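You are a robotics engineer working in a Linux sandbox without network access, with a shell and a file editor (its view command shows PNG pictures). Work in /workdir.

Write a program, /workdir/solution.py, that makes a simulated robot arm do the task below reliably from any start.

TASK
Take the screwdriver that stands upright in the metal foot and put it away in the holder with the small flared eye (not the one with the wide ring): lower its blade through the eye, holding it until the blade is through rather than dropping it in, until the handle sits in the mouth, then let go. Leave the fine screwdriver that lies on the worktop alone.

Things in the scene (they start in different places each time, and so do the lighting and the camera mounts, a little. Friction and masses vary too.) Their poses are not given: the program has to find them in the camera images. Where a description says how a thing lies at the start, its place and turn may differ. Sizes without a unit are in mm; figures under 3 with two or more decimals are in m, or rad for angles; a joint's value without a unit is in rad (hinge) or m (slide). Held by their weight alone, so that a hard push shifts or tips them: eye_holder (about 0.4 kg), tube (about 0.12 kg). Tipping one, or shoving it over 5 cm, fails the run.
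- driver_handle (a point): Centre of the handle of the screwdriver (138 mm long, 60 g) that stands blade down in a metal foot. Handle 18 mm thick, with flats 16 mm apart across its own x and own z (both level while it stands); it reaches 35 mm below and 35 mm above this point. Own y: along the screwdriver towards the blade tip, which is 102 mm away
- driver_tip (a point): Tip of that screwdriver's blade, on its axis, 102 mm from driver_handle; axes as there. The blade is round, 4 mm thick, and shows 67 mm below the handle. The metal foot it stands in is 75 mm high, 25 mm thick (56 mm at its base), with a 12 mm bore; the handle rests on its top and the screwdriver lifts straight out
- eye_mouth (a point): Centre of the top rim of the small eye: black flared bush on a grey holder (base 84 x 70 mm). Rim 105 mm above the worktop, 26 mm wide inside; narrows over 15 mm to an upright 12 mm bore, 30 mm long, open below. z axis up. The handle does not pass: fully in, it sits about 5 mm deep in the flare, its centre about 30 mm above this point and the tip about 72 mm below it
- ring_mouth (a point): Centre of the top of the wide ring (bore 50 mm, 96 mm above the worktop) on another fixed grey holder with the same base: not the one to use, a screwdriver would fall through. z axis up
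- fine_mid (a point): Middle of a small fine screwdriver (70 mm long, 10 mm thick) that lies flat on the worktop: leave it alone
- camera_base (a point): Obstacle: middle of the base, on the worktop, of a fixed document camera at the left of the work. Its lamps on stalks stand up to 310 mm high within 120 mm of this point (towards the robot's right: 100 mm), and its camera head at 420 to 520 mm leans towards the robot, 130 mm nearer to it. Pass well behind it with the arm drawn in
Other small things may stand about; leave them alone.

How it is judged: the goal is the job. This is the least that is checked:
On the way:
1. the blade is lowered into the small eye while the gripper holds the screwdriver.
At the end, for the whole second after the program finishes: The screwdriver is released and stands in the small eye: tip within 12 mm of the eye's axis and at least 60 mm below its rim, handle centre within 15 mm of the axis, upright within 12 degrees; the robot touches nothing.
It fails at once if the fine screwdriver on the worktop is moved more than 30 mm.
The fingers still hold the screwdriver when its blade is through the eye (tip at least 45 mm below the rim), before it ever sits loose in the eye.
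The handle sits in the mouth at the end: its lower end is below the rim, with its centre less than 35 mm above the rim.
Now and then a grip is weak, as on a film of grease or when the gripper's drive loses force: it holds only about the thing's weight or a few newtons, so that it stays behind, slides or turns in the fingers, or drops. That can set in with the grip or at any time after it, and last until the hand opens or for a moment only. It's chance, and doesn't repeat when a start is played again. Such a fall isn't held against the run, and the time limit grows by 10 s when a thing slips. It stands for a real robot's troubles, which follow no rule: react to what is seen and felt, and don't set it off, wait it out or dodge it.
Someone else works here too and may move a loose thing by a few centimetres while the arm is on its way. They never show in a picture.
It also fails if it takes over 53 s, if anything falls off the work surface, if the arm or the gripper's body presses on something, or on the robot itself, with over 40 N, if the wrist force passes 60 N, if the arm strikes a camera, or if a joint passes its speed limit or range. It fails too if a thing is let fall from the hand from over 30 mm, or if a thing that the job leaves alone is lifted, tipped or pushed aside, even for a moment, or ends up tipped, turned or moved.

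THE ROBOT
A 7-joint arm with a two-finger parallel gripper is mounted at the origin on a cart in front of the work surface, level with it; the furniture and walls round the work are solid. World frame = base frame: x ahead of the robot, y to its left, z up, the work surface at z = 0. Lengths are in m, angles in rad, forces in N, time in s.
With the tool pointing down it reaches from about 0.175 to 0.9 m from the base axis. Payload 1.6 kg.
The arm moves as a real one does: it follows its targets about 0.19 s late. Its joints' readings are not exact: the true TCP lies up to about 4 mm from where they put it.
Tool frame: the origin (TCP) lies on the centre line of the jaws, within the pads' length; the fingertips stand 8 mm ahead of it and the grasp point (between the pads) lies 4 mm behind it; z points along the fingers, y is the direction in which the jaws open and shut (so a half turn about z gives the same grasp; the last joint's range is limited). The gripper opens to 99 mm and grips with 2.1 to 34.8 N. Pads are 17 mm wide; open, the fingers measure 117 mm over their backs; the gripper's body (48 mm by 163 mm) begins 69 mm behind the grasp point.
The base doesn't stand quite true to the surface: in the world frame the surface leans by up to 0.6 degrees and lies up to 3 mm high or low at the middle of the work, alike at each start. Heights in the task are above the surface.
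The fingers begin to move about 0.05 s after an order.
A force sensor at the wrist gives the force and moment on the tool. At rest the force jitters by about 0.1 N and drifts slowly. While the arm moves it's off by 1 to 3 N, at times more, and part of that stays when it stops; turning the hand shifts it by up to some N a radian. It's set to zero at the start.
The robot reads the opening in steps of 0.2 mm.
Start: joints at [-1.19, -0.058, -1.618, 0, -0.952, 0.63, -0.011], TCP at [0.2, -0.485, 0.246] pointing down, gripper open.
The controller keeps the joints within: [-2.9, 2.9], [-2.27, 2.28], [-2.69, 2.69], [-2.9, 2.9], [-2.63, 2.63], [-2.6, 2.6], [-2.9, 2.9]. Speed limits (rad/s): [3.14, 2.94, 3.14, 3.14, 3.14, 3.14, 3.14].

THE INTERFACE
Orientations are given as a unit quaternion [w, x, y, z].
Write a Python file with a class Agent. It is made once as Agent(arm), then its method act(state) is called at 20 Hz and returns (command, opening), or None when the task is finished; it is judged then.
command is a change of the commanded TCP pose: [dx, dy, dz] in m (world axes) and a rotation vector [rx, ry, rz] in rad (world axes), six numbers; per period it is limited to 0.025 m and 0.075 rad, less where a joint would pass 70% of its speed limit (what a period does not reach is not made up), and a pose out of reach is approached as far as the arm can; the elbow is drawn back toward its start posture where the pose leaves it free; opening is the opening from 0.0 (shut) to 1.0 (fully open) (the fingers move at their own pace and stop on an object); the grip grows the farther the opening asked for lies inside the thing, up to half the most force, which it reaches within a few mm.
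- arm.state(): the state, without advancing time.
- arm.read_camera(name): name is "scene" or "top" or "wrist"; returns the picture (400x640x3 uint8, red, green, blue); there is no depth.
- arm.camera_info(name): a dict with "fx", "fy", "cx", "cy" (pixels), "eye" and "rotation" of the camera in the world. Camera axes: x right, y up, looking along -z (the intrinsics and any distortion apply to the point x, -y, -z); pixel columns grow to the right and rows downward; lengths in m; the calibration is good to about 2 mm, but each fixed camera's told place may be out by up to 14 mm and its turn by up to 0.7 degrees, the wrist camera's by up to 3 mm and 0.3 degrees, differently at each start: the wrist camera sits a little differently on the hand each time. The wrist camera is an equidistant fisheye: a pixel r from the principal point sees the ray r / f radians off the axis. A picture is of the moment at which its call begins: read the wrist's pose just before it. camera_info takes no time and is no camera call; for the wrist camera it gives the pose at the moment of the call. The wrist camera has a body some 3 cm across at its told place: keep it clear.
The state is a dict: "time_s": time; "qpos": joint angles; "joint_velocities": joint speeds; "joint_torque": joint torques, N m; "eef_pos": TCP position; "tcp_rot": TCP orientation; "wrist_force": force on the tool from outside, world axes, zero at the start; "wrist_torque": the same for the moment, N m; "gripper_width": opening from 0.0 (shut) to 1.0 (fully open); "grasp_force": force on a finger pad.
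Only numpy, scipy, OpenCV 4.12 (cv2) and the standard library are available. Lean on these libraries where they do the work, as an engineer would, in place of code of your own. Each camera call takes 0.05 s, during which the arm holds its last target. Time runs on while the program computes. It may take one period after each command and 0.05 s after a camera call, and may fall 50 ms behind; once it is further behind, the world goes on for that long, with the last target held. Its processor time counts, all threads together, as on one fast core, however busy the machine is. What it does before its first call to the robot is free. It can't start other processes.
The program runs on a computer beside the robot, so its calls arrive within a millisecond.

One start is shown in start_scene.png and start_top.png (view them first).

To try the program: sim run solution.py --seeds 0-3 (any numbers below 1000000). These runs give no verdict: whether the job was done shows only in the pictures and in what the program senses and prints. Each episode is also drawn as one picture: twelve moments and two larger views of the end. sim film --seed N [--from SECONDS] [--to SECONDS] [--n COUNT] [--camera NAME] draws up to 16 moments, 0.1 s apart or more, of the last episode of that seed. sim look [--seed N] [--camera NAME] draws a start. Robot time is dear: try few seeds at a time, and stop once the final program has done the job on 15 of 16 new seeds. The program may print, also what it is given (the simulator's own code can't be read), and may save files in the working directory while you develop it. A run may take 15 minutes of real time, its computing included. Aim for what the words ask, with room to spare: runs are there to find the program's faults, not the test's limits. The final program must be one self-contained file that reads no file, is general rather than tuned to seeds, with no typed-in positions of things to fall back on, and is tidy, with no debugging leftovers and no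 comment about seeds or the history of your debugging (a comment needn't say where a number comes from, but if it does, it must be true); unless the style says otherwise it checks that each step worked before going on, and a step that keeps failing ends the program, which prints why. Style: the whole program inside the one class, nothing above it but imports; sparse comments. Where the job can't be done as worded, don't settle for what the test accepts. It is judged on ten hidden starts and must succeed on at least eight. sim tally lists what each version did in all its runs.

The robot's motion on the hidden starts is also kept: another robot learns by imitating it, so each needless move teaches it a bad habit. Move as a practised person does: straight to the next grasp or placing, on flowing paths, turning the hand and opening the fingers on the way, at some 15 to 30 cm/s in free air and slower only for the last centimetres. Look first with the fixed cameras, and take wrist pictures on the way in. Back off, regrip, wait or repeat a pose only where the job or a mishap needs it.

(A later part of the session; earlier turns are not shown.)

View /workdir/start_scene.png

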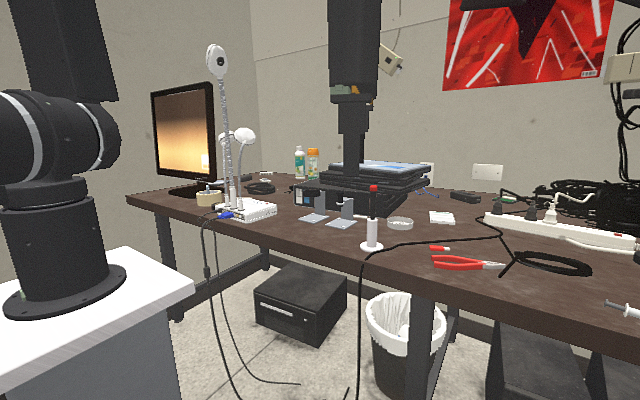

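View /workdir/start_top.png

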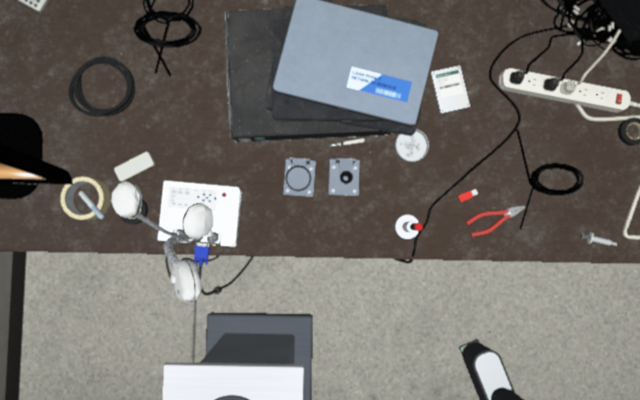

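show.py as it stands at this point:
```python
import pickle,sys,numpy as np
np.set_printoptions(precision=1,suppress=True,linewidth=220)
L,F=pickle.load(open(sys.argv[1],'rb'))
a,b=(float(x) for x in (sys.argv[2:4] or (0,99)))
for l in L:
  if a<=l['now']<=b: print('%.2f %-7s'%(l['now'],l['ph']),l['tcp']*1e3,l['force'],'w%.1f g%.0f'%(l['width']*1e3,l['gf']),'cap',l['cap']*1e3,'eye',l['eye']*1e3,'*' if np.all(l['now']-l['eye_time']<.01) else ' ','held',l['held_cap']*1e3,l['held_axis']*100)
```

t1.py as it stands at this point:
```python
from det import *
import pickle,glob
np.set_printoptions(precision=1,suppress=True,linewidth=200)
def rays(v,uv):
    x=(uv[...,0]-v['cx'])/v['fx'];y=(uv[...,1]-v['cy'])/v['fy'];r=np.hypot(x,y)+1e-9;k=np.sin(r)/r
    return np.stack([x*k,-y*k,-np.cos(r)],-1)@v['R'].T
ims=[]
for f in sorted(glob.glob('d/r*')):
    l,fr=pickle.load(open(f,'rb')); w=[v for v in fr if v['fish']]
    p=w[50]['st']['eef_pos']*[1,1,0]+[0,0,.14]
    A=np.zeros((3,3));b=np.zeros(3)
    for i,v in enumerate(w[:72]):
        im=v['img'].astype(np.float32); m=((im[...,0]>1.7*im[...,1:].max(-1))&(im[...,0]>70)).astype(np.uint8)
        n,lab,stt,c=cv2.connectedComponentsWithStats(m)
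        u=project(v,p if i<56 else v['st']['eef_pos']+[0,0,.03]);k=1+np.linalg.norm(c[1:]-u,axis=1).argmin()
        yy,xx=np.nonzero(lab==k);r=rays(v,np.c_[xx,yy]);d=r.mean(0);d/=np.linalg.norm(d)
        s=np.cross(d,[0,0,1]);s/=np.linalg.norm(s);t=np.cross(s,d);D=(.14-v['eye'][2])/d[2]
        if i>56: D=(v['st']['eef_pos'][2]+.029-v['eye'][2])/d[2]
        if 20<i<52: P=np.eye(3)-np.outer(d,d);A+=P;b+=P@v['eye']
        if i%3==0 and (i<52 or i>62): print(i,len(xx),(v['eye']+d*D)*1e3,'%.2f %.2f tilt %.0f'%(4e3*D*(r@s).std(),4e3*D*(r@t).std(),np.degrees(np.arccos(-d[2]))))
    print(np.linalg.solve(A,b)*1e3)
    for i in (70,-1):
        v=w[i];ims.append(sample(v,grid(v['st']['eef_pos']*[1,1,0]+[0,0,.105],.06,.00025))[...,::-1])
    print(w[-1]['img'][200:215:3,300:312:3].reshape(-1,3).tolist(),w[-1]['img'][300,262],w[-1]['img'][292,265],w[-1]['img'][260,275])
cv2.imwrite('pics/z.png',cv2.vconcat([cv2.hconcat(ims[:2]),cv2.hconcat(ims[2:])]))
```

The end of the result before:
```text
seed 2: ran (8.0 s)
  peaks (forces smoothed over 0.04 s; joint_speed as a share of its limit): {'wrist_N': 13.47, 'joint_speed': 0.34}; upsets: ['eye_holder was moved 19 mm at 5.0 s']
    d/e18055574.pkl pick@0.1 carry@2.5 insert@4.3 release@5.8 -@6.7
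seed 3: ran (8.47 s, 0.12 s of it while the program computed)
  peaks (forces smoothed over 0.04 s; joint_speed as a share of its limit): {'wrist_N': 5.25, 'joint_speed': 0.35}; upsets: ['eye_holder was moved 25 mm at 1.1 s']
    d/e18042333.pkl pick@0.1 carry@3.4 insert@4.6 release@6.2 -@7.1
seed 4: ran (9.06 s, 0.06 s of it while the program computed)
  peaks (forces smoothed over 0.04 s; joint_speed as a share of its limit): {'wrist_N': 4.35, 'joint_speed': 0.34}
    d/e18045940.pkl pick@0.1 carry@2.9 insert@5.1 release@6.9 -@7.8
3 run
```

```bash
cd /workdir; python3 show.py d/e18055574.pkl; python3 show.py d/e18042333.pkl 2; python3 show.py d/e18045940.pkl 4.5; ls pics
```

```text
0.05 pick    [ 200.3 -484.8  246. ] [-0.  0. -0.] w98.9 g0 cap [ 473.5 -464.1  148. ] eye [ 563.5 -212.1  105. ]   held [0. 0. 0.] [0. 0. 0.]
0.15 pick    [ 200.6 -484.7  246. ] [-0.7  0.2  0.1] w93.1 g0 cap [ 464.4 -466.7  148. ] eye [ 563.5 -212.1  105. ]   held [0. 0. 0.] [0. 0. 0.]
0.25 pick    [ 204.7 -484.8  244.6] [-0.4 -0.6  1.1] w69.9 g0 cap [ 464.5 -466.7  148. ] eye [ 563.5 -212.1  105. ]   held [0. 0. 0.] [0. 0. 0.]
0.35 pick    [ 214.2 -484.4  240. ] [-2.1 -0.6 -0. ] w52.4 g0 cap [ 464.6 -466.8  148. ] eye [ 563.5 -212.1  105. ]   held [0. 0. 0.] [0. 0. 0.]
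0.45 pick    [ 229.5 -482.9  232.8] [-0.4 -1.  -1.2] w49.9 g0 cap [ 464.7 -466.8  148.1] eye [ 563.5 -212.1  105. ]   held [0. 0. 0.] [0. 0. 0.]
0.55 pick    [ 249.8 -481.3  226.8] [-0.2  0.8  0.3] w49.6 g0 cap [ 464.8 -466.7  148.1] eye [ 563.5 -212.1  105. ]   held [0. 0. 0.] [0. 0. 0.]
0.65 pick    [ 272.7 -480.   224.1] [-1.8  1.3  0.1] w49.6 g0 cap [ 464.9 -466.6  148.1] eye [ 563.5 -212.1  105. ]   held [0. 0. 0.] [0. 0. 0.]
0.75 pick    [ 296.6 -478.8  222.7] [-0.1 -0.8 -0.2] w49.6 g0 cap [ 465.1 -466.3  148.2] eye [ 563.5 -212.1  105. ]   held [0. 0. 0.] [0. 0. 0.]
0.85 pick    [ 320.1 -477.4  218.8] [-0.3 -0.2  0.4] w49.6 g0 cap [ 465.2 -466.1  148.2] eye [ 563.5 -212.1  105. ]   held [0. 0. 0.] [0. 0. 0.]
0.95 pick    [ 343.1 -475.6  212.7] [-0.7 -0.2  0.3] w49.6 g0 cap [ 465.3 -465.8  148.3] eye [ 563.5 -212.1  105. ]   held [0. 0. 0.] [0. 0. 0.]
1.05 pick    [ 366.  -473.8  206.1] [-0.5 -0.8  0.4] w49.6 g0 cap [ 465.3 -465.5  148.3] eye [ 563.5 -212.1  105. ]   held [0. 0. 0.] [0. 0. 0.]
1.15 pick    [ 389.  -472.1  199.3] [-0.7 -0.9  1.5] w49.6 g0 cap [ 465.4 -465.2  148.4] eye [ 563.5 -212.1  105. ]   held [0. 0. 0.] [0. 0. 0.]
1.25 pick    [ 411.7 -470.4  192.4] [-0.4 -0.8 -0.7] w49.6 g0 cap [ 465.3 -465.   148.7] eye [ 563.5 -212.1  105. ]   held [0. 0. 0.] [0. 0. 0.]
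1.35 pick    [ 431.9 -468.6  185.1] [-1.1 -0.5 -1.3] w49.6 g0 cap [ 465.3 -465.   148.7] eye [ 563.5 -212.1  105. ]   held [0. 0. 0.] [0. 0. 0.]
1.45 pick    [ 447.5 -466.8  178.1] [ 0.4  0.2 -1.3] w49.6 g0 cap [ 465.1 -464.6  149.1] eye [ 563.5 -212.1  105. ]   held [0. 0. 0.] [0. 0. 0.]
1.55 pick    [ 458.  -465.8  172.5] [ 0.4  0.2 -0.3] w49.6 g0 cap [ 465.  -464.3  149.4] eye [ 563.5 -212.1  105. ]   held [0. 0. 0.] [0. 0. 0.]
1.65 pick    [ 464.5 -465.6  165.1] [0.1 0.  0.5] w49.6 g0 cap [ 464.9 -464.1  149.7] eye [ 563.5 -212.1  105. ]   held [0. 0. 0.] [0. 0. 0.]
1.75 pick    [ 466.4 -465.6  153.4] [ 0.1 -0.9  0.3] w49.6 g0 cap [ 464.8 -464.   149.9] eye [ 563.5 -212.1  105. ]   held [0. 0. 0.] [0. 0. 0.]
1.85 pick    [ 465.3 -464.5  138.5] [ 0.2  0.1 -0.6] w49.6 g0 cap [ 464.7 -464.   150. ] eye [ 563.5 -212.1  105. ]   held [0. 0. 0.] [0. 0. 0.]
1.95 pick    [ 464.4 -463.6  126.2] [-1.2  0.1 -0.3] w49.6 g0 cap [ 464.6 -463.9  150.1] eye [ 563.5 -212.1  105. ]   held [0. 0. 0.] [0. 0. 0.]
2.05 pick    [ 464.5 -463.7  118.4] [ 0.2 -0.7 -0.2] w49.6 g0 cap [ 464.6 -463.7  149.8] eye [ 563.5 -212.1  105. ]   held [0. 0. 0.] [0. 0. 0.]
2.15 pick    [ 464.6 -463.9  115. ] [-0.2 -0.3 -0.3] w49.6 g0 cap [ 464.6 -463.5  149.5] eye [ 563.5 -212.1  105. ]   held [0. 0. 0.] [0. 0. 0.]
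2.25 pick    [ 464.9 -464.2  114.4] [-0.4 -0.3  0.2] w43.7 g0 cap [ 464.6 -463.5  149.5] eye [ 563.5 -212.1  105. ]   held [0. 0. 0.] [0. 0. 0.]
2.35 pick    [ 464.9 -464.3  114.1] [-0.   0.3  1.6] w21.5 g0 cap [ 464.6 -463.5  149.5] eye [ 563.5 -212.1  105. ]   held [0. 0. 0.] [0. 0. 0.]
2.45 carry   [ 464.9 -464.3  114.1] [-0.4  0.   2.1] w21.3 g17 cap [ 464.6 -463.5  149.5] eye [ 563.5 -212.1  105. ]   held [  0.8  -0.1 -35.4] [  0.   0. 100.]
2.55 carry   [ 464.9 -464.3  114.2] [-0.2 -0.3 -0.7] w21.3 g17 cap [ 464.6 -463.5  149.5] eye [ 563.5 -212.1  105. ]   held [  0.8  -0.1 -35.4] [  0.   0. 100.]
2.65 carry   [ 463.9 -463.3  117. ] [-0.   0.1 -2. ] w21.3 g17 cap [ 464.6 -463.5  149.5] eye [ 563.5 -212.1  105. ]   held [  0.8  -0.1 -35.4] [  0.   0. 100.]
2.75 carry   [ 463.8 -463.2  127.8] [-0.1  0.6 -2.8] w21.3 g17 cap [ 464.6 -463.5  149.5] eye [ 563.5 -212.1  105. ]   held [  0.8  -0.1 -35.4] [  0.   0. 100.]
2.85 carry   [ 464.5 -463.9  146.3] [-0.7  0.4 -1.6] w21.3 g17 cap [ 464.6 -463.5  149.5] eye [ 563.5 -212.1  105. ]   held [  0.8  -0.1 -35.4] [  0.   0. 100.]
2.95 carry   [ 465.2 -464.6  169.4] [-0.1 -0.7 -0.7] w21.3 g17 cap [ 464.6 -463.5  149.5] eye [ 563.5 -212.1  105. ]   held [  0.8  -0.1 -35.4] [  0.   0. 100.]
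3.05 carry   [ 465.6 -464.7  192.7] [ 0.1 -2.  -0.4] w21.3 g17 cap [ 464.6 -463.5  149.5] eye [ 563.5 -212.1  105. ]   held [  0.8  -0.1 -35.4] [  0.   0. 100.]
3.15 carry   [ 466.9 -461.   213.1] [ 0.3 -1.5  0.2] w21.3 g17 cap [ 464.6 -463.5  149.5] eye [ 563.5 -212.1  105. ]   held [  0.8  -0.1 -35.3] [  0.   0. 100.]
3.25 carry   [ 470.2 -451.8  229.9] [-1.  -1.2 -0.4] w21.3 g17 cap [ 464.6 -463.5  149.5] eye [ 563.5 -212.1  105. ]   held [  0.8  -0.1 -35.1] [  0.   0. 100.]
3.35 carry   [ 475.5 -438.5  242.5] [ 0.4 -1.7  0.4] w21.3 g17 cap [ 464.6 -463.5  149.5] eye [ 563.5 -212.1  105. ]   held [  0.8  -0.1 -35.1] [  0.   0. 100.]
3.45 carry   [ 482.2 -422.5  250. ] [-0.5  0.   0.5] w21.3 g17 cap [ 464.6 -463.5  149.5] eye [ 563.5 -212.1  105. ]   held [  0.8  -0.1 -35.4] [  0.   0. 100.]
3.55 carry   [ 489.1 -404.3  250.2] [ 0.4 -0.3  0.2] w21.3 g17 cap [ 464.6 -463.5  149.5] eye [ 563.5 -212.1  105. ]   held [  0.8  -0.1 -35.4] [  0.   0. 100.]
3.65 carry   [ 496.5 -384.   244.8] [-0.1 -2.  -0.5] w21.3 g17 cap [ 464.6 -463.5  149.5] eye [ 563.5 -212.1  105. ]   held [  0.8  -0.1 -35.4] [  0.   0. 100.]
3.75 carry   [ 504.3 -362.3  239.6] [-0.7 -0.5 -0.1] w21.3 g17 cap [ 464.6 -463.5  149.5] eye [ 563.5 -212.1  105. ]   held [  0.8  -0.1 -35.5] [  0.   0. 100.]
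3.85 carry   [ 512.9 -340.3  237.7] [-1.1 -0.7  1.1] w21.3 g17 cap [ 464.6 -463.5  149.5] eye [ 563.5 -212.1  105. ]   held [  0.8  -0.1 -35.6] [  0.   0. 100.]
3.95 carry   [ 521.8 -318.3  237.5] [ 0.7 -0.3 -0.1] w21.3 g17 cap [ 464.6 -463.5  149.5] eye [ 563.5 -212.1  105. ]   held [  0.8  -0.1 -35.6] [  0.   0. 100.]
4.05 carry   [ 530.7 -296.1  237.5] [ 1.8 -1.6 -1.8] w21.3 g17 cap [ 464.6 -463.5  149.5] eye [ 563.5 -212.1  105. ]   held [  0.8  -0.1 -35.6] [  0.   0. 100.]
4.15 carry   [ 539.4 -273.9  237.5] [-1.5 -0.3 -0.2] w21.3 g17 cap [ 464.6 -463.5  149.5] eye [ 563.5 -212.1  105. ]   held [  0.8  -0.1 -35.6] [  0.   0. 100.]
4.25 carry   [ 547.5 -253.1  237.4] [ 0.5  0.1 -0.2] w21.3 g17 cap [ 464.6 -463.5  149.5] eye [ 563.5 -212.1  105. ]   held [  0.8  -0.1 -35.6] [  0.   0. 100.]
4.35 insert  [ 554.2 -236.   237.4] [-0.6  0.2 -1.2] w21.3 g17 cap [ 464.6 -463.5  149.5] eye [ 555.8 -213.3  105. ] * held [  0.8  -0.1 -35.5] [  0.   0. 100.]
4.45 insert  [ 559.2 -223.9  237.3] [ 0.3  0.8 -0.3] w21.3 g17 cap [ 464.6 -463.5  149.5] eye [ 555.6 -213.4  105. ] * held [  0.8  -0.1 -35.6] [  0.   0. 100.]
4.55 insert  [ 560.5 -216.2  235. ] [ 0.2  0.5 -0.3] w21.3 g17 cap [ 464.6 -463.5  149.5] eye [ 555.4 -213.5  105. ] * held [  0.8  -0.1 -35.5] [  0.   0. 100.]
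4.65 insert  [ 558.3 -213.1  230.4] [ 0.  -0.5  0.3] w21.3 g17 cap [ 464.6 -463.5  149.5] eye [ 555.2 -213.6  105. ] * held [  0.8  -0.1 -35.5] [  0.   0. 100.]
4.75 insert  [ 556.  -213.4  224.6] [ 0.3 -0.1 -0.2] w21.3 g17 cap [ 464.6 -463.5  149.5] eye [ 555.  -213.7  105. ] * held [  0.8  -0.1 -35.5] [  0.   0. 100.]
4.85 insert  [ 555.4 -214.5  218.3] [ 0.   0.3 -0.7] w21.3 g17 cap [ 464.6 -463.5  149.5] eye [ 555.  -213.8  105. ] * held [  0.8  -0.1 -35.5] [  0.   0. 100.]
4.95 insert  [ 555.2 -214.9  211.2] [-0.2 -0.2 -0.8] w21.3 g17 cap [ 464.6 -463.5  149.5] eye [ 555.  -213.9  105. ] * held [  0.8  -0.1 -35.5] [  0.   0. 100.]
5.05 insert  [ 555.1 -215.1  203.9] [-0.7 -0.1 -0.7] w21.3 g17 cap [ 464.6 -463.5  149.5] eye [ 555.  -213.9  105. ]   held [  0.8  -0.1 -35.5] [  0.   0. 100.]
5.15 insert  [ 555.2 -215.2  196.7] [-0.6 -0.8 -0.5] w21.3 g17 cap [ 464.6 -463.5  149.5] eye [ 555.  -213.9  105. ]   held [  0.8  -0.1 -35.5] [  0.   0. 100.]
5.25 insert  [ 555.4 -215.3  188.1] [ 0.5  0.2 -0. ] w21.3 g17 cap [ 464.6 -463.5  149.5] eye [ 555.  -213.9  105. ]   held [  0.8  -0.1 -35.5] [  0.   0. 100.]
5.35 insert  [ 555.2 -215.2  178.3] [-0.1  0.1 -0.8] w21.3 g17 cap [ 464.6 -463.5  149.5] eye [ 555.  -213.9  105. ]   held [  0.8  -0.1 -35.5] [  0.   0. 100.]
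5.45 insert  [ 555.1 -215.1  168.2] [-0.4 -0.5 -0.5] w21.3 g17 cap [ 464.6 -463.5  149.5] eye [ 555.  -213.9  105. ]   held [  0.8  -0.1 -35.5] [  0.   0. 100.]
5.55 insert  [ 555.1 -215.1  158.4] [-0.8  0.1 -0.2] w21.3 g17 cap [ 464.6 -463.5  149.5] eye [ 555.  -213.9  105. ]   held [  0.8  -0.1 -35.4] [  0.   0. 100.]
5.60 insert  [ 555.1 -215.2  153.7] [-0.2  0.7 -0.3] w21.3 g17 cap [ 464.6 -463.5  149.5] eye [ 555.  -213.9  105. ]   held [  0.8  -0.1 -35.4] [  0.   0. 100.]
5.65 insert  [ 554.9 -215.   149.6] [-0.3  0.2 -1.1] w21.3 g17 cap [ 464.6 -463.5  149.5] eye [ 555.  -213.9  105. ]   held [  0.8  -0.1 -35.4] [  0.   0. 100.]
5.70 insert  [ 554.7 -215.   146.5] [ 0.3 -0.1 -0.7] w21.3 g17 cap [ 464.6 -463.5  149.5] eye [ 555.  -213.9  105. ]   held [  0.8  -0.1 -35.4] [  0.   0. 100.]
5.75 insert  [ 554.7 -215.   144.2] [-0.6 -0.1  7.8] w21.3 g17 cap [ 464.6 -463.5  149.5] eye [ 555.  -213.9  105. ]   held [  0.8  -0.1 -35.4] [  0.   0. 100.]
5.80 release [ 555.  -215.1  143.9] [-3.2  0.5 14.9] w21.3 g17 cap [ 464.6 -463.5  149.5] eye [ 555.  -213.9  105. ]   held [  0.8  -0.1 -35.4] [  0.   0. 100.]
5.90 release [ 555.7 -215.5  143.8] [ 0.4 -0.6  0.7] w27.0 g17 cap [ 464.6 -463.5  149.5] eye [ 555.  -213.9  105. ]   held [  0.8  -0.1 -35.4] [  0.   0. 100.]
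6.00 release [ 555.7 -215.4  143.8] [-0.2 -0.1  0.1] w45.4 g0 cap [ 464.6 -463.5  149.5] eye [ 555.  -213.9  105. ]   held [  0.8  -0.1 -35.4] [  0.   0. 100.]
6.10 release [ 555.1 -215.2  144.1] [-0.3  0.1 -0.6] w49.1 g0 cap [ 464.6 -463.5  149.5] eye [ 555.  -213.9  105. ]   held [  0.8  -0.1 -35.4] [  0.   0. 100.]
6.20 release [ 554.3 -214.9  148.4] [ 0.3  0.2 -1.2] w49.4 g0 cap [ 464.6 -463.5  149.5] eye [ 555.  -213.9  105. ]   held [  0.8  -0.1 -35.4] [  0.   0. 100.]
6.30 release [ 554.5 -215.   159.7] [ 1.  -0.4 -1.2] w49.6 g0 cap [ 464.6 -463.5  149.5] eye [ 555.  -213.9  105. ]   held [  0.8  -0.1 -35.4] [  0.   0. 100.]
6.40 release [ 555.4 -215.3  177.6] [-0.6 -0.7 -0.9] w49.6 g0 cap [ 464.6 -463.5  149.5] eye [ 555.  -213.9  105. ]   held [  0.8  -0.1 -35.4] [  0.   0. 100.]
6.50 release [ 556.4 -215.7  196. ] [ 0.4 -0.7  0.6] w49.6 g0 cap [ 464.6 -463.5  149.5] eye [ 555.  -213.9  105. ]   held [  0.8  -0.1 -35.4] [  0.   0. 100.]
6.60 release [ 556.5 -215.8  209.3] [-0.3 -1.2  0. ] w49.6 g0 cap [ 464.6 -463.5  149.5] eye [ 555.  -213.9  105. ]   held [  0.8  -0.1 -35.4] [  0.   0. 100.]
6.70 -       [ 556.  -215.6  216.4] [ 0.4  0.1 -0.3] w49.6 g0 cap [ 464.6 -463.5  149.5] eye [ 555.  -213.9  105. ]   held [  0.8  -0.1 -35.4] [  0.   0. 100.]
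film_4_2.png
film_4_3.png
film_7_2.png
film_7_3.png
film_7_4.png
look_9.png
z.png
Traceback (most recent call last):
  File "/workdir/show.py", line 4, in <module>
    a,b=(float(x) for x in (sys.argv[2:4] or (0,99)))
    ^^^
ValueError: not enough values to unpack (expected 2, got 1)
Traceback (most recent call last):
  File "/workdir/show.py", line 4, in <module>
    a,b=(float(x) for x in (sys.argv[2:4] or (0,99)))
    ^^^
ValueError: not enough values to unpack (expected 2, got 1)
```

View /workdir/pics/film_7_2.png

```bash
cd /workdir; python3 show.py d/e18042333.pkl 3.2 6.4 | cut -c1-150; python3 show.py d/e18045940.pkl 2.8 3;python3 show.py d/e18045940.pkl 6.3 7.1
cat > fr.py <<'E'
import pickle,sys,numpy as np,cv2
L,F=pickle.load(open(sys.argv[1],'rb'))
ts=[float(x) for x in sys.argv[3:]];ims=[]
for t in ts:
    v=min([f for f in F if f['fisheye']],key=lambda f:abs(f['t']-t));a=v['image'][...,::-1]
    a=cv2.resize(a[130:350,190:390],None,fx=2,fy=2,interpolation=cv2.INTER_CUBIC) if sys.argv[2]=='z' else a.copy()
    cv2.putText(a,'%.2f'%v['t'],(5,20),0,.7,(0,255,0),2);ims.append(a)
n=4 if sys.argv[2]=='z' else 3
while len(ims)%n: ims.append(0*ims[0])
cv2.imwrite('pics/z.png',cv2.vconcat([cv2.hconcat(ims[i:i+n]) for i in range(0,len(ims),n)]))
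E
python3 fr.py d/e18055574.pkl z 4.8 4.9 5 5.1 5.3 5.5 6 6.6
```

View /workdir/pics/z.png

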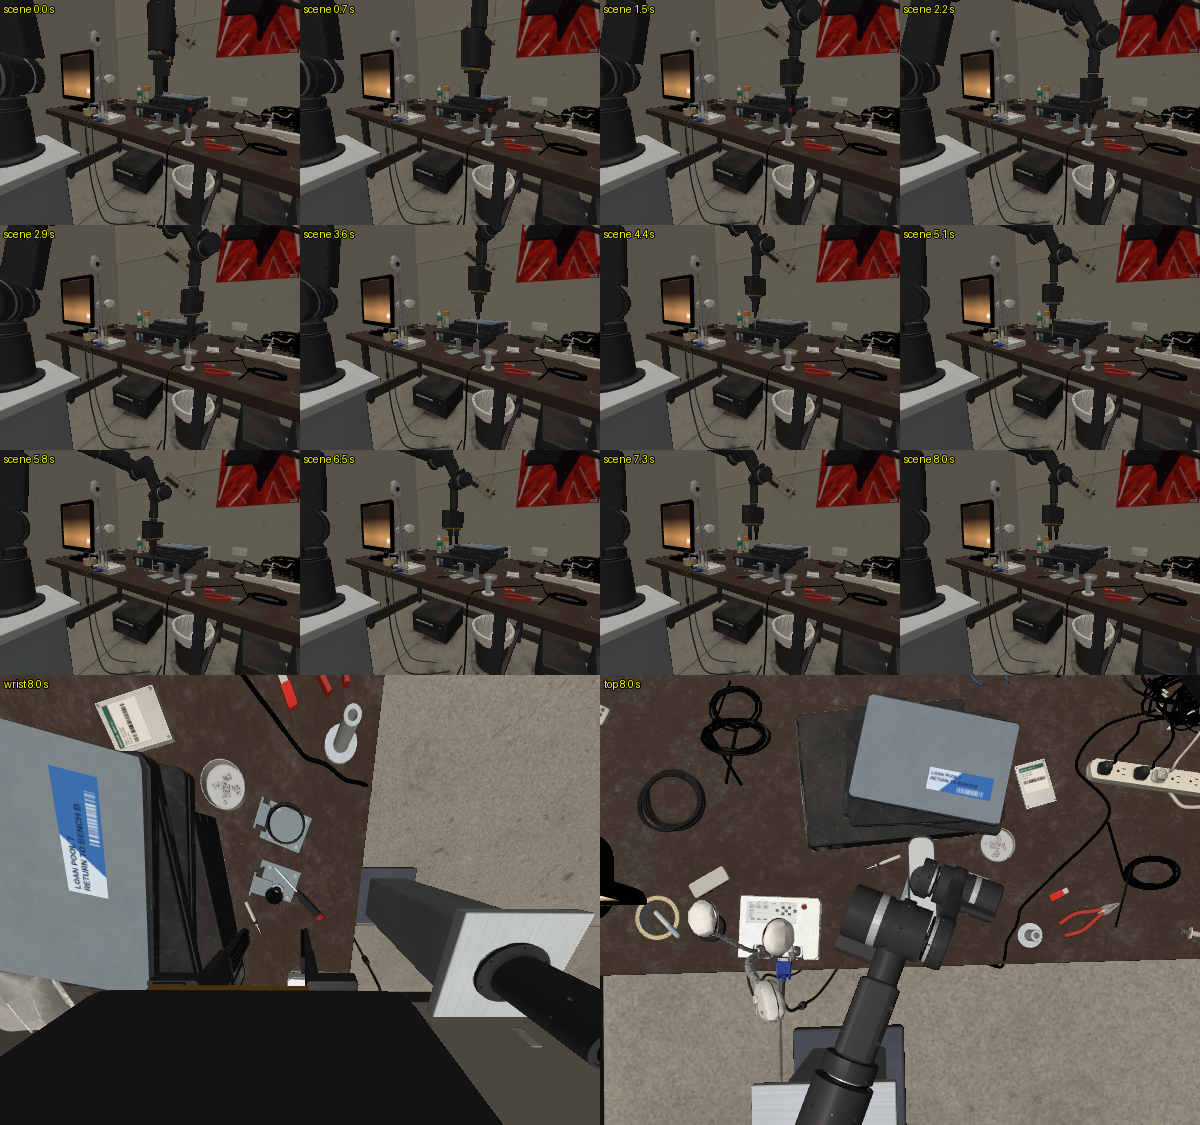

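```text
3.20 pick    [ 531.9 -152.1  114.4] [ 0.1 -0.2 -0.2] w20.4 g0 cap [ 532.1 -150.7  149.5] eye [ 509.8 -290.9  105. ]   held [0. 0. 0.] [0. 0. 0.]
3.30 pick    [ 532.  -152.1  114.3] [-0.1 -0.2  1.5] w17.8 g17 cap [ 532.1 -150.7  149.5] eye [ 509.8 -290.9  105. ]   held [0. 0. 0.] [0. 0. 0.]
3.40 carry   [ 532.  -152.1  114.3] [-0.3 -0.2  2.6] w17.8 g17 cap [ 532.1 -150.7  149.5] eye [ 509.8 -290.9  105. ]   held [  1.3   0.6 -35.1] [  0. 
3.50 carry   [ 531.9 -152.1  114.4] [ 0.2 -0.4 -0.6] w17.8 g17 cap [ 532.1 -150.7  149.5] eye [ 497.3 -255.7  105. ] * held [  1.3   0.6 -35.1] [  0. 
3.60 carry   [ 530.5 -151.6  117.2] [-0.5  0.  -1.4] w17.8 g17 cap [ 532.1 -150.7  149.5] eye [ 497.2 -255.8  105. ] * held [  1.3   0.6 -35.1] [  0. 
3.70 carry   [ 530.3 -151.6  127.9] [ 0.7  0.1 -1.7] w17.8 g17 cap [ 532.1 -150.7  149.5] eye [ 497.1 -255.8  105. ] * held [  1.3   0.6 -35.1] [  0. 
3.80 carry   [ 531.4 -151.8  146.5] [ 0.8  1.1 -1.8] w17.8 g17 cap [ 532.1 -150.7  149.5] eye [ 497.  -256.1  105. ] * held [  1.3   0.6 -35.1] [  0. 
3.90 carry   [ 532.4 -152.   169.5] [ 0.5 -0.  -0.8] w17.8 g17 cap [ 532.1 -150.7  149.5] eye [ 497.1 -256.4  105. ] * held [  1.3   0.6 -35.1] [  0. 
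4.00 carry   [ 532.8 -152.3  192.8] [ 0.6 -1.  -0. ] w17.8 g17 cap [ 532.1 -150.7  149.5] eye [ 497.1 -256.6  105. ] * held [  1.3   0.6 -35.2] [  0. 
4.10 carry   [ 531.6 -155.9  213.5] [ 0.7  0.4 -0.4] w17.8 g17 cap [ 532.1 -150.7  149.5] eye [ 497.2 -256.8  105. ] * held [  1.3   0.6 -35.3] [  0. 
4.20 carry   [ 528.4 -164.9  230.6] [ 2.2  0.9 -0.9] w17.8 g17 cap [ 532.1 -150.7  149.5] eye [ 497.4 -256.8  105. ] * held [  1.3   0.6 -35.2] [  0. 
4.30 carry   [ 523.8 -178.5  243. ] [1.  0.3 0. ] w17.8 g17 cap [ 532.1 -150.7  149.5] eye [ 497.5 -256.9  105. ] * held [  1.3   0.6 -35.2] [  0.   0
4.40 carry   [ 518.3 -194.8  249.5] [0.7 0.4 0. ] w17.8 g17 cap [ 532.1 -150.7  149.5] eye [ 497.8 -256.8  105. ] * held [  1.3   0.6 -35.2] [  0.   0
4.50 carry   [ 511.9 -212.7  250.2] [-0.3  0.8 -0.3] w17.8 g17 cap [ 532.1 -150.7  149.5] eye [ 498.1 -256.8  105. ] * held [  1.3   0.6 -35.1] [  0. 
4.60 insert  [ 505.8 -230.1  245.7] [-0.1  0.7 -0.2] w17.8 g17 cap [ 532.1 -150.7  149.5] eye [ 498.4 -257.1  105. ] * held [  1.3   0.6 -35. ] [  0. 
4.70 insert  [ 501.  -244.6  239.9] [ 0.3 -0.   0.3] w17.8 g17 cap [ 532.1 -150.7  149.5] eye [ 498.5 -257.6  105. ] * held [  1.3   0.6 -35. ] [  0. 
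4.80 insert  [ 498.5 -254.2  233.7] [-0.2 -0.3 -1.7] w17.8 g17 cap [ 532.1 -150.7  149.5] eye [ 498.6 -257.9  105. ] * held [  1.3   0.6 -35.1] [  0. 
4.90 insert  [ 497.5 -258.   226.8] [-0.6  0.3 -1. ] w17.8 g17 cap [ 532.1 -150.7  149.5] eye [ 498.6 -258.1  105. ] * held [  1.3   0.6 -35.2] [  0. 
5.00 insert  [ 497.5 -259.1  220. ] [-0.1 -0.4 -0.8] w17.8 g17 cap [ 532.1 -150.7  149.5] eye [ 498.7 -258.1  105. ] * held [  1.3   0.6 -35.2] [  0. 
5.10 insert  [ 497.6 -259.6  213.2] [-0.2 -0.9 -0.6] w17.8 g17 cap [ 532.1 -150.7  149.5] eye [ 498.7 -258.1  105. ] * held [  1.3   0.6 -35.2] [  0. 
5.20 insert  [ 497.7 -259.8  206.3] [-0.4 -0.3 -0.6] w17.8 g17 cap [ 532.1 -150.7  149.5] eye [ 498.6 -258.2  105. ] * held [  1.3   0.6 -35.2] [  0. 
5.30 insert  [ 497.7 -260.1  199.1] [ 0.3 -0.1 -0.8] w17.8 g17 cap [ 532.1 -150.7  149.5] eye [ 498.6 -258.2  105. ]   held [  1.3   0.6 -35.2] [  0. 
5.40 insert  [ 497.8 -260.4  190.4] [0.1 0.3 0.1] w17.8 g17 cap [ 532.1 -150.7  149.5] eye [ 498.6 -258.2  105. ]   held [  1.3   0.6 -35.2] [  0.   0
5.50 insert  [ 497.6 -260.4  180.5] [-0.3 -0.4 -0.8] w17.8 g17 cap [ 532.1 -150.7  149.5] eye [ 498.6 -258.2  105. ]   held [  1.3   0.6 -35.2] [  0. 
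5.60 insert  [ 497.5 -260.4  170.5] [-0.   0.  -0.4] w17.8 g17 cap [ 532.1 -150.7  149.5] eye [ 498.6 -258.2  105. ]   held [  1.3   0.6 -35.2] [  0. 
5.70 insert  [ 497.5 -260.4  160.6] [-0.6  0.8  0.3] w17.8 g17 cap [ 532.1 -150.7  149.5] eye [ 498.6 -258.2  105. ]   held [  1.3   0.6 -35.2] [  0. 
5.80 insert  [ 497.2 -260.3  151.3] [-0.2 -0.2 -1.3] w17.8 g17 cap [ 532.1 -150.7  149.5] eye [ 498.6 -258.2  105. ]   held [  1.3   0.6 -34.9] [  0. 
5.85 insert  [ 497.  -260.2  147.9] [-0.4 -0.2 -1. ] w17.8 g17 cap [ 532.1 -150.7  149.5] eye [ 498.6 -258.2  105. ]   held [  1.3   0.6 -34.9] [  0. 
5.90 insert  [ 497.  -260.2  145.6] [-0.8  0.3 -1. ] w17.8 g17 cap [ 532.1 -150.7  149.5] eye [ 498.6 -258.2  105. ]   held [  1.3   0.6 -34.9] [  0. 
5.95 insert  [ 497.2 -260.3  144.2] [ 0.  -0.1 -0.7] w17.8 g17 cap [ 532.1 -150.7  149.5] eye [ 498.6 -258.2  105. ]   held [  1.3   0.6 -34.9] [  0. 
6.00 insert  [ 497.4 -260.5  143.3] [-0.4  0.1 -0.5] w17.8 g17 cap [ 532.1 -150.7  149.5] eye [ 498.6 -258.2  105. ]   held [  1.3   0.6 -34.9] [  0. 
6.05 insert  [ 497.7 -260.5  142.5] [-0.3  0.6  0.8] w17.8 g17 cap [ 532.1 -150.7  149.5] eye [ 498.6 -258.2  105. ]   held [  1.3   0.6 -34.9] [  0. 
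6.10 insert  [ 497.8 -260.4  141.7] [-0.1  1.2  1.4] w17.8 g17 cap [ 532.1 -150.7  149.5] eye [ 498.6 -258.2  105. ]   held [  1.3   0.6 -34.9] [  0. 
6.15 insert  [ 497.7 -260.2  140.8] [-0.5  1.8  2.1] w17.8 g17 cap [ 532.1 -150.7  149.5] eye [ 498.6 -258.2  105. ]   held [  1.3   0.6 -34.9] [  0. 
6.20 release [ 497.7 -260.2  139.9] [-0.6  1.8  3.9] w17.8 g17 cap [ 532.1 -150.7  149.5] eye [ 498.6 -258.2  105. ]   held [  1.3   0.6 -34.9] [  0. 
6.30 release [ 497.8 -260.3  139.3] [ 0.2 -0.5  0.4] w23.7 g17 cap [ 532.1 -150.7  149.5] eye [ 498.6 -258.2  105. ]   held [  1.3   0.6 -34.9] [  0. 
6.40 release [ 497.8 -260.4  139.7] [ 0.2  0.2 -0.4] w44.0 g0 cap [ 532.1 -150.7  149.5] eye [ 498.6 -258.2  105. ]   held [  1.3   0.6 -34.9] [  0.  
2.81 pick    [ 542.9 -419.2  114.3] [-0.7  0.3  2.2] w16.9 g17 cap [ 543.1 -418.2  146.8] eye [ 540.9 -125.7  105. ]   held [0. 0. 0.] [0. 0. 0.]
2.91 carry   [ 542.9 -419.2  114.3] [-1.   0.2  3.2] w16.9 g17 cap [ 543.1 -418.2  146.8] eye [ 540.9 -125.7  105. ]   held [  1.2   0.8 -32.5] [  0.   0. 100.]
6.31 insert  [ 548.8 -134.1  154.6] [-0.3 -0.3 -1.2] w16.9 g17 cap [ 543.1 -418.2  146.8] eye [ 550.1 -132.5  105. ]   held [  1.2   0.8 -32.7] [  0.   0. 100.]
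6.36 insert  [ 548.5 -134.   150.8] [-0.8 -0.  -1.2] w16.9 g17 cap [ 543.1 -418.2  146.8] eye [ 550.1 -132.5  105. ]   held [  1.2   0.8 -32.7] [  0.   0. 100.]
6.41 insert  [ 548.4 -134.   148.2] [ 0.7  0.2 -1.1] w16.9 g17 cap [ 543.1 -418.2  146.8] eye [ 550.1 -132.5  105. ]   held [  1.2   0.8 -32.7] [  0.   0. 100.]
6.46 insert  [ 548.5 -134.1  146.6] [-0.2  0.1 -1.3] w16.9 g17 cap [ 543.1 -418.2  146.8] eye [ 550.1 -132.5  105. ]   held [  1.2   0.8 -32.7] [  0.   0. 100.]
6.51 insert  [ 548.9 -134.2  145.6] [ 0.1  0.4 -1. ] w16.9 g17 cap [ 543.1 -418.2  146.8] eye [ 550.1 -132.5  105. ]   held [  1.2   0.8 -32.7] [  0.   0. 100.]
6.56 insert  [ 549.1 -134.3  144.8] [ 0.3  0.4 -0.4] w16.9 g17 cap [ 543.1 -418.2  146.8] eye [ 550.1 -132.5  105. ]   held [  1.2   0.8 -32.7] [  0.   0. 100.]
6.61 insert  [ 549.3 -134.3  143.9] [ 0.1  0.2 -0.5] w16.9 g17 cap [ 543.1 -418.2  146.8] eye [ 550.1 -132.5  105. ]   held [  1.2   0.8 -32.7] [  0.   0. 100.]
6.66 insert  [ 549.3 -134.3  143. ] [-0.1 -0.1 -0.4] w16.9 g17 cap [ 543.1 -418.2  146.8] eye [ 550.1 -132.5  105. ]   held [  1.2   0.8 -32.7] [  0.   0. 100.]
6.71 insert  [ 549.2 -134.3  142. ] [ 0.   0.4 -0.3] w16.9 g17 cap [ 543.1 -418.2  146.8] eye [ 550.1 -132.5  105. ]   held [  1.2   0.8 -32.7] [  0.   0. 100.]
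6.76 insert  [ 549.1 -134.2  140.9] [0.  1.9 1. ] w16.9 g17 cap [ 543.1 -418.2  146.8] eye [ 550.1 -132.5  105. ]   held [  1.2   0.8 -32.7] [  0.   0. 100.]
6.81 insert  [ 549.2 -134.2  139.9] [-0.3  2.7  2.2] w16.9 g17 cap [ 543.1 -418.2  146.8] eye [ 550.1 -132.5  105. ]   held [  1.2   0.8 -32.7] [  0.   0. 100.]
6.86 release [ 549.3 -134.2  139.1] [-0.1  2.8  3.2] w16.9 g17 cap [ 543.1 -418.2  146.8] eye [ 550.1 -132.5  105. ]   held [  1.2   0.8 -32.7] [  0.   0. 100.]
6.96 release [ 549.3 -134.3  138.5] [ 0.6 -0.1  0.6] w22.7 g17 cap [ 543.1 -418.2  146.8] eye [ 550.1 -132.5  105. ]   held [  1.2   0.8 -32.7] [  0.   0. 100.]
7.06 release [ 549.1 -134.3  138.7] [ 0.1 -0.1  0.2] w43.6 g0 cap [ 543.1 -418.2  146.8] eye [ 550.1 -132.5  105. ]   held [  1.2   0.8 -32.7] [  0.   0. 100.]
```

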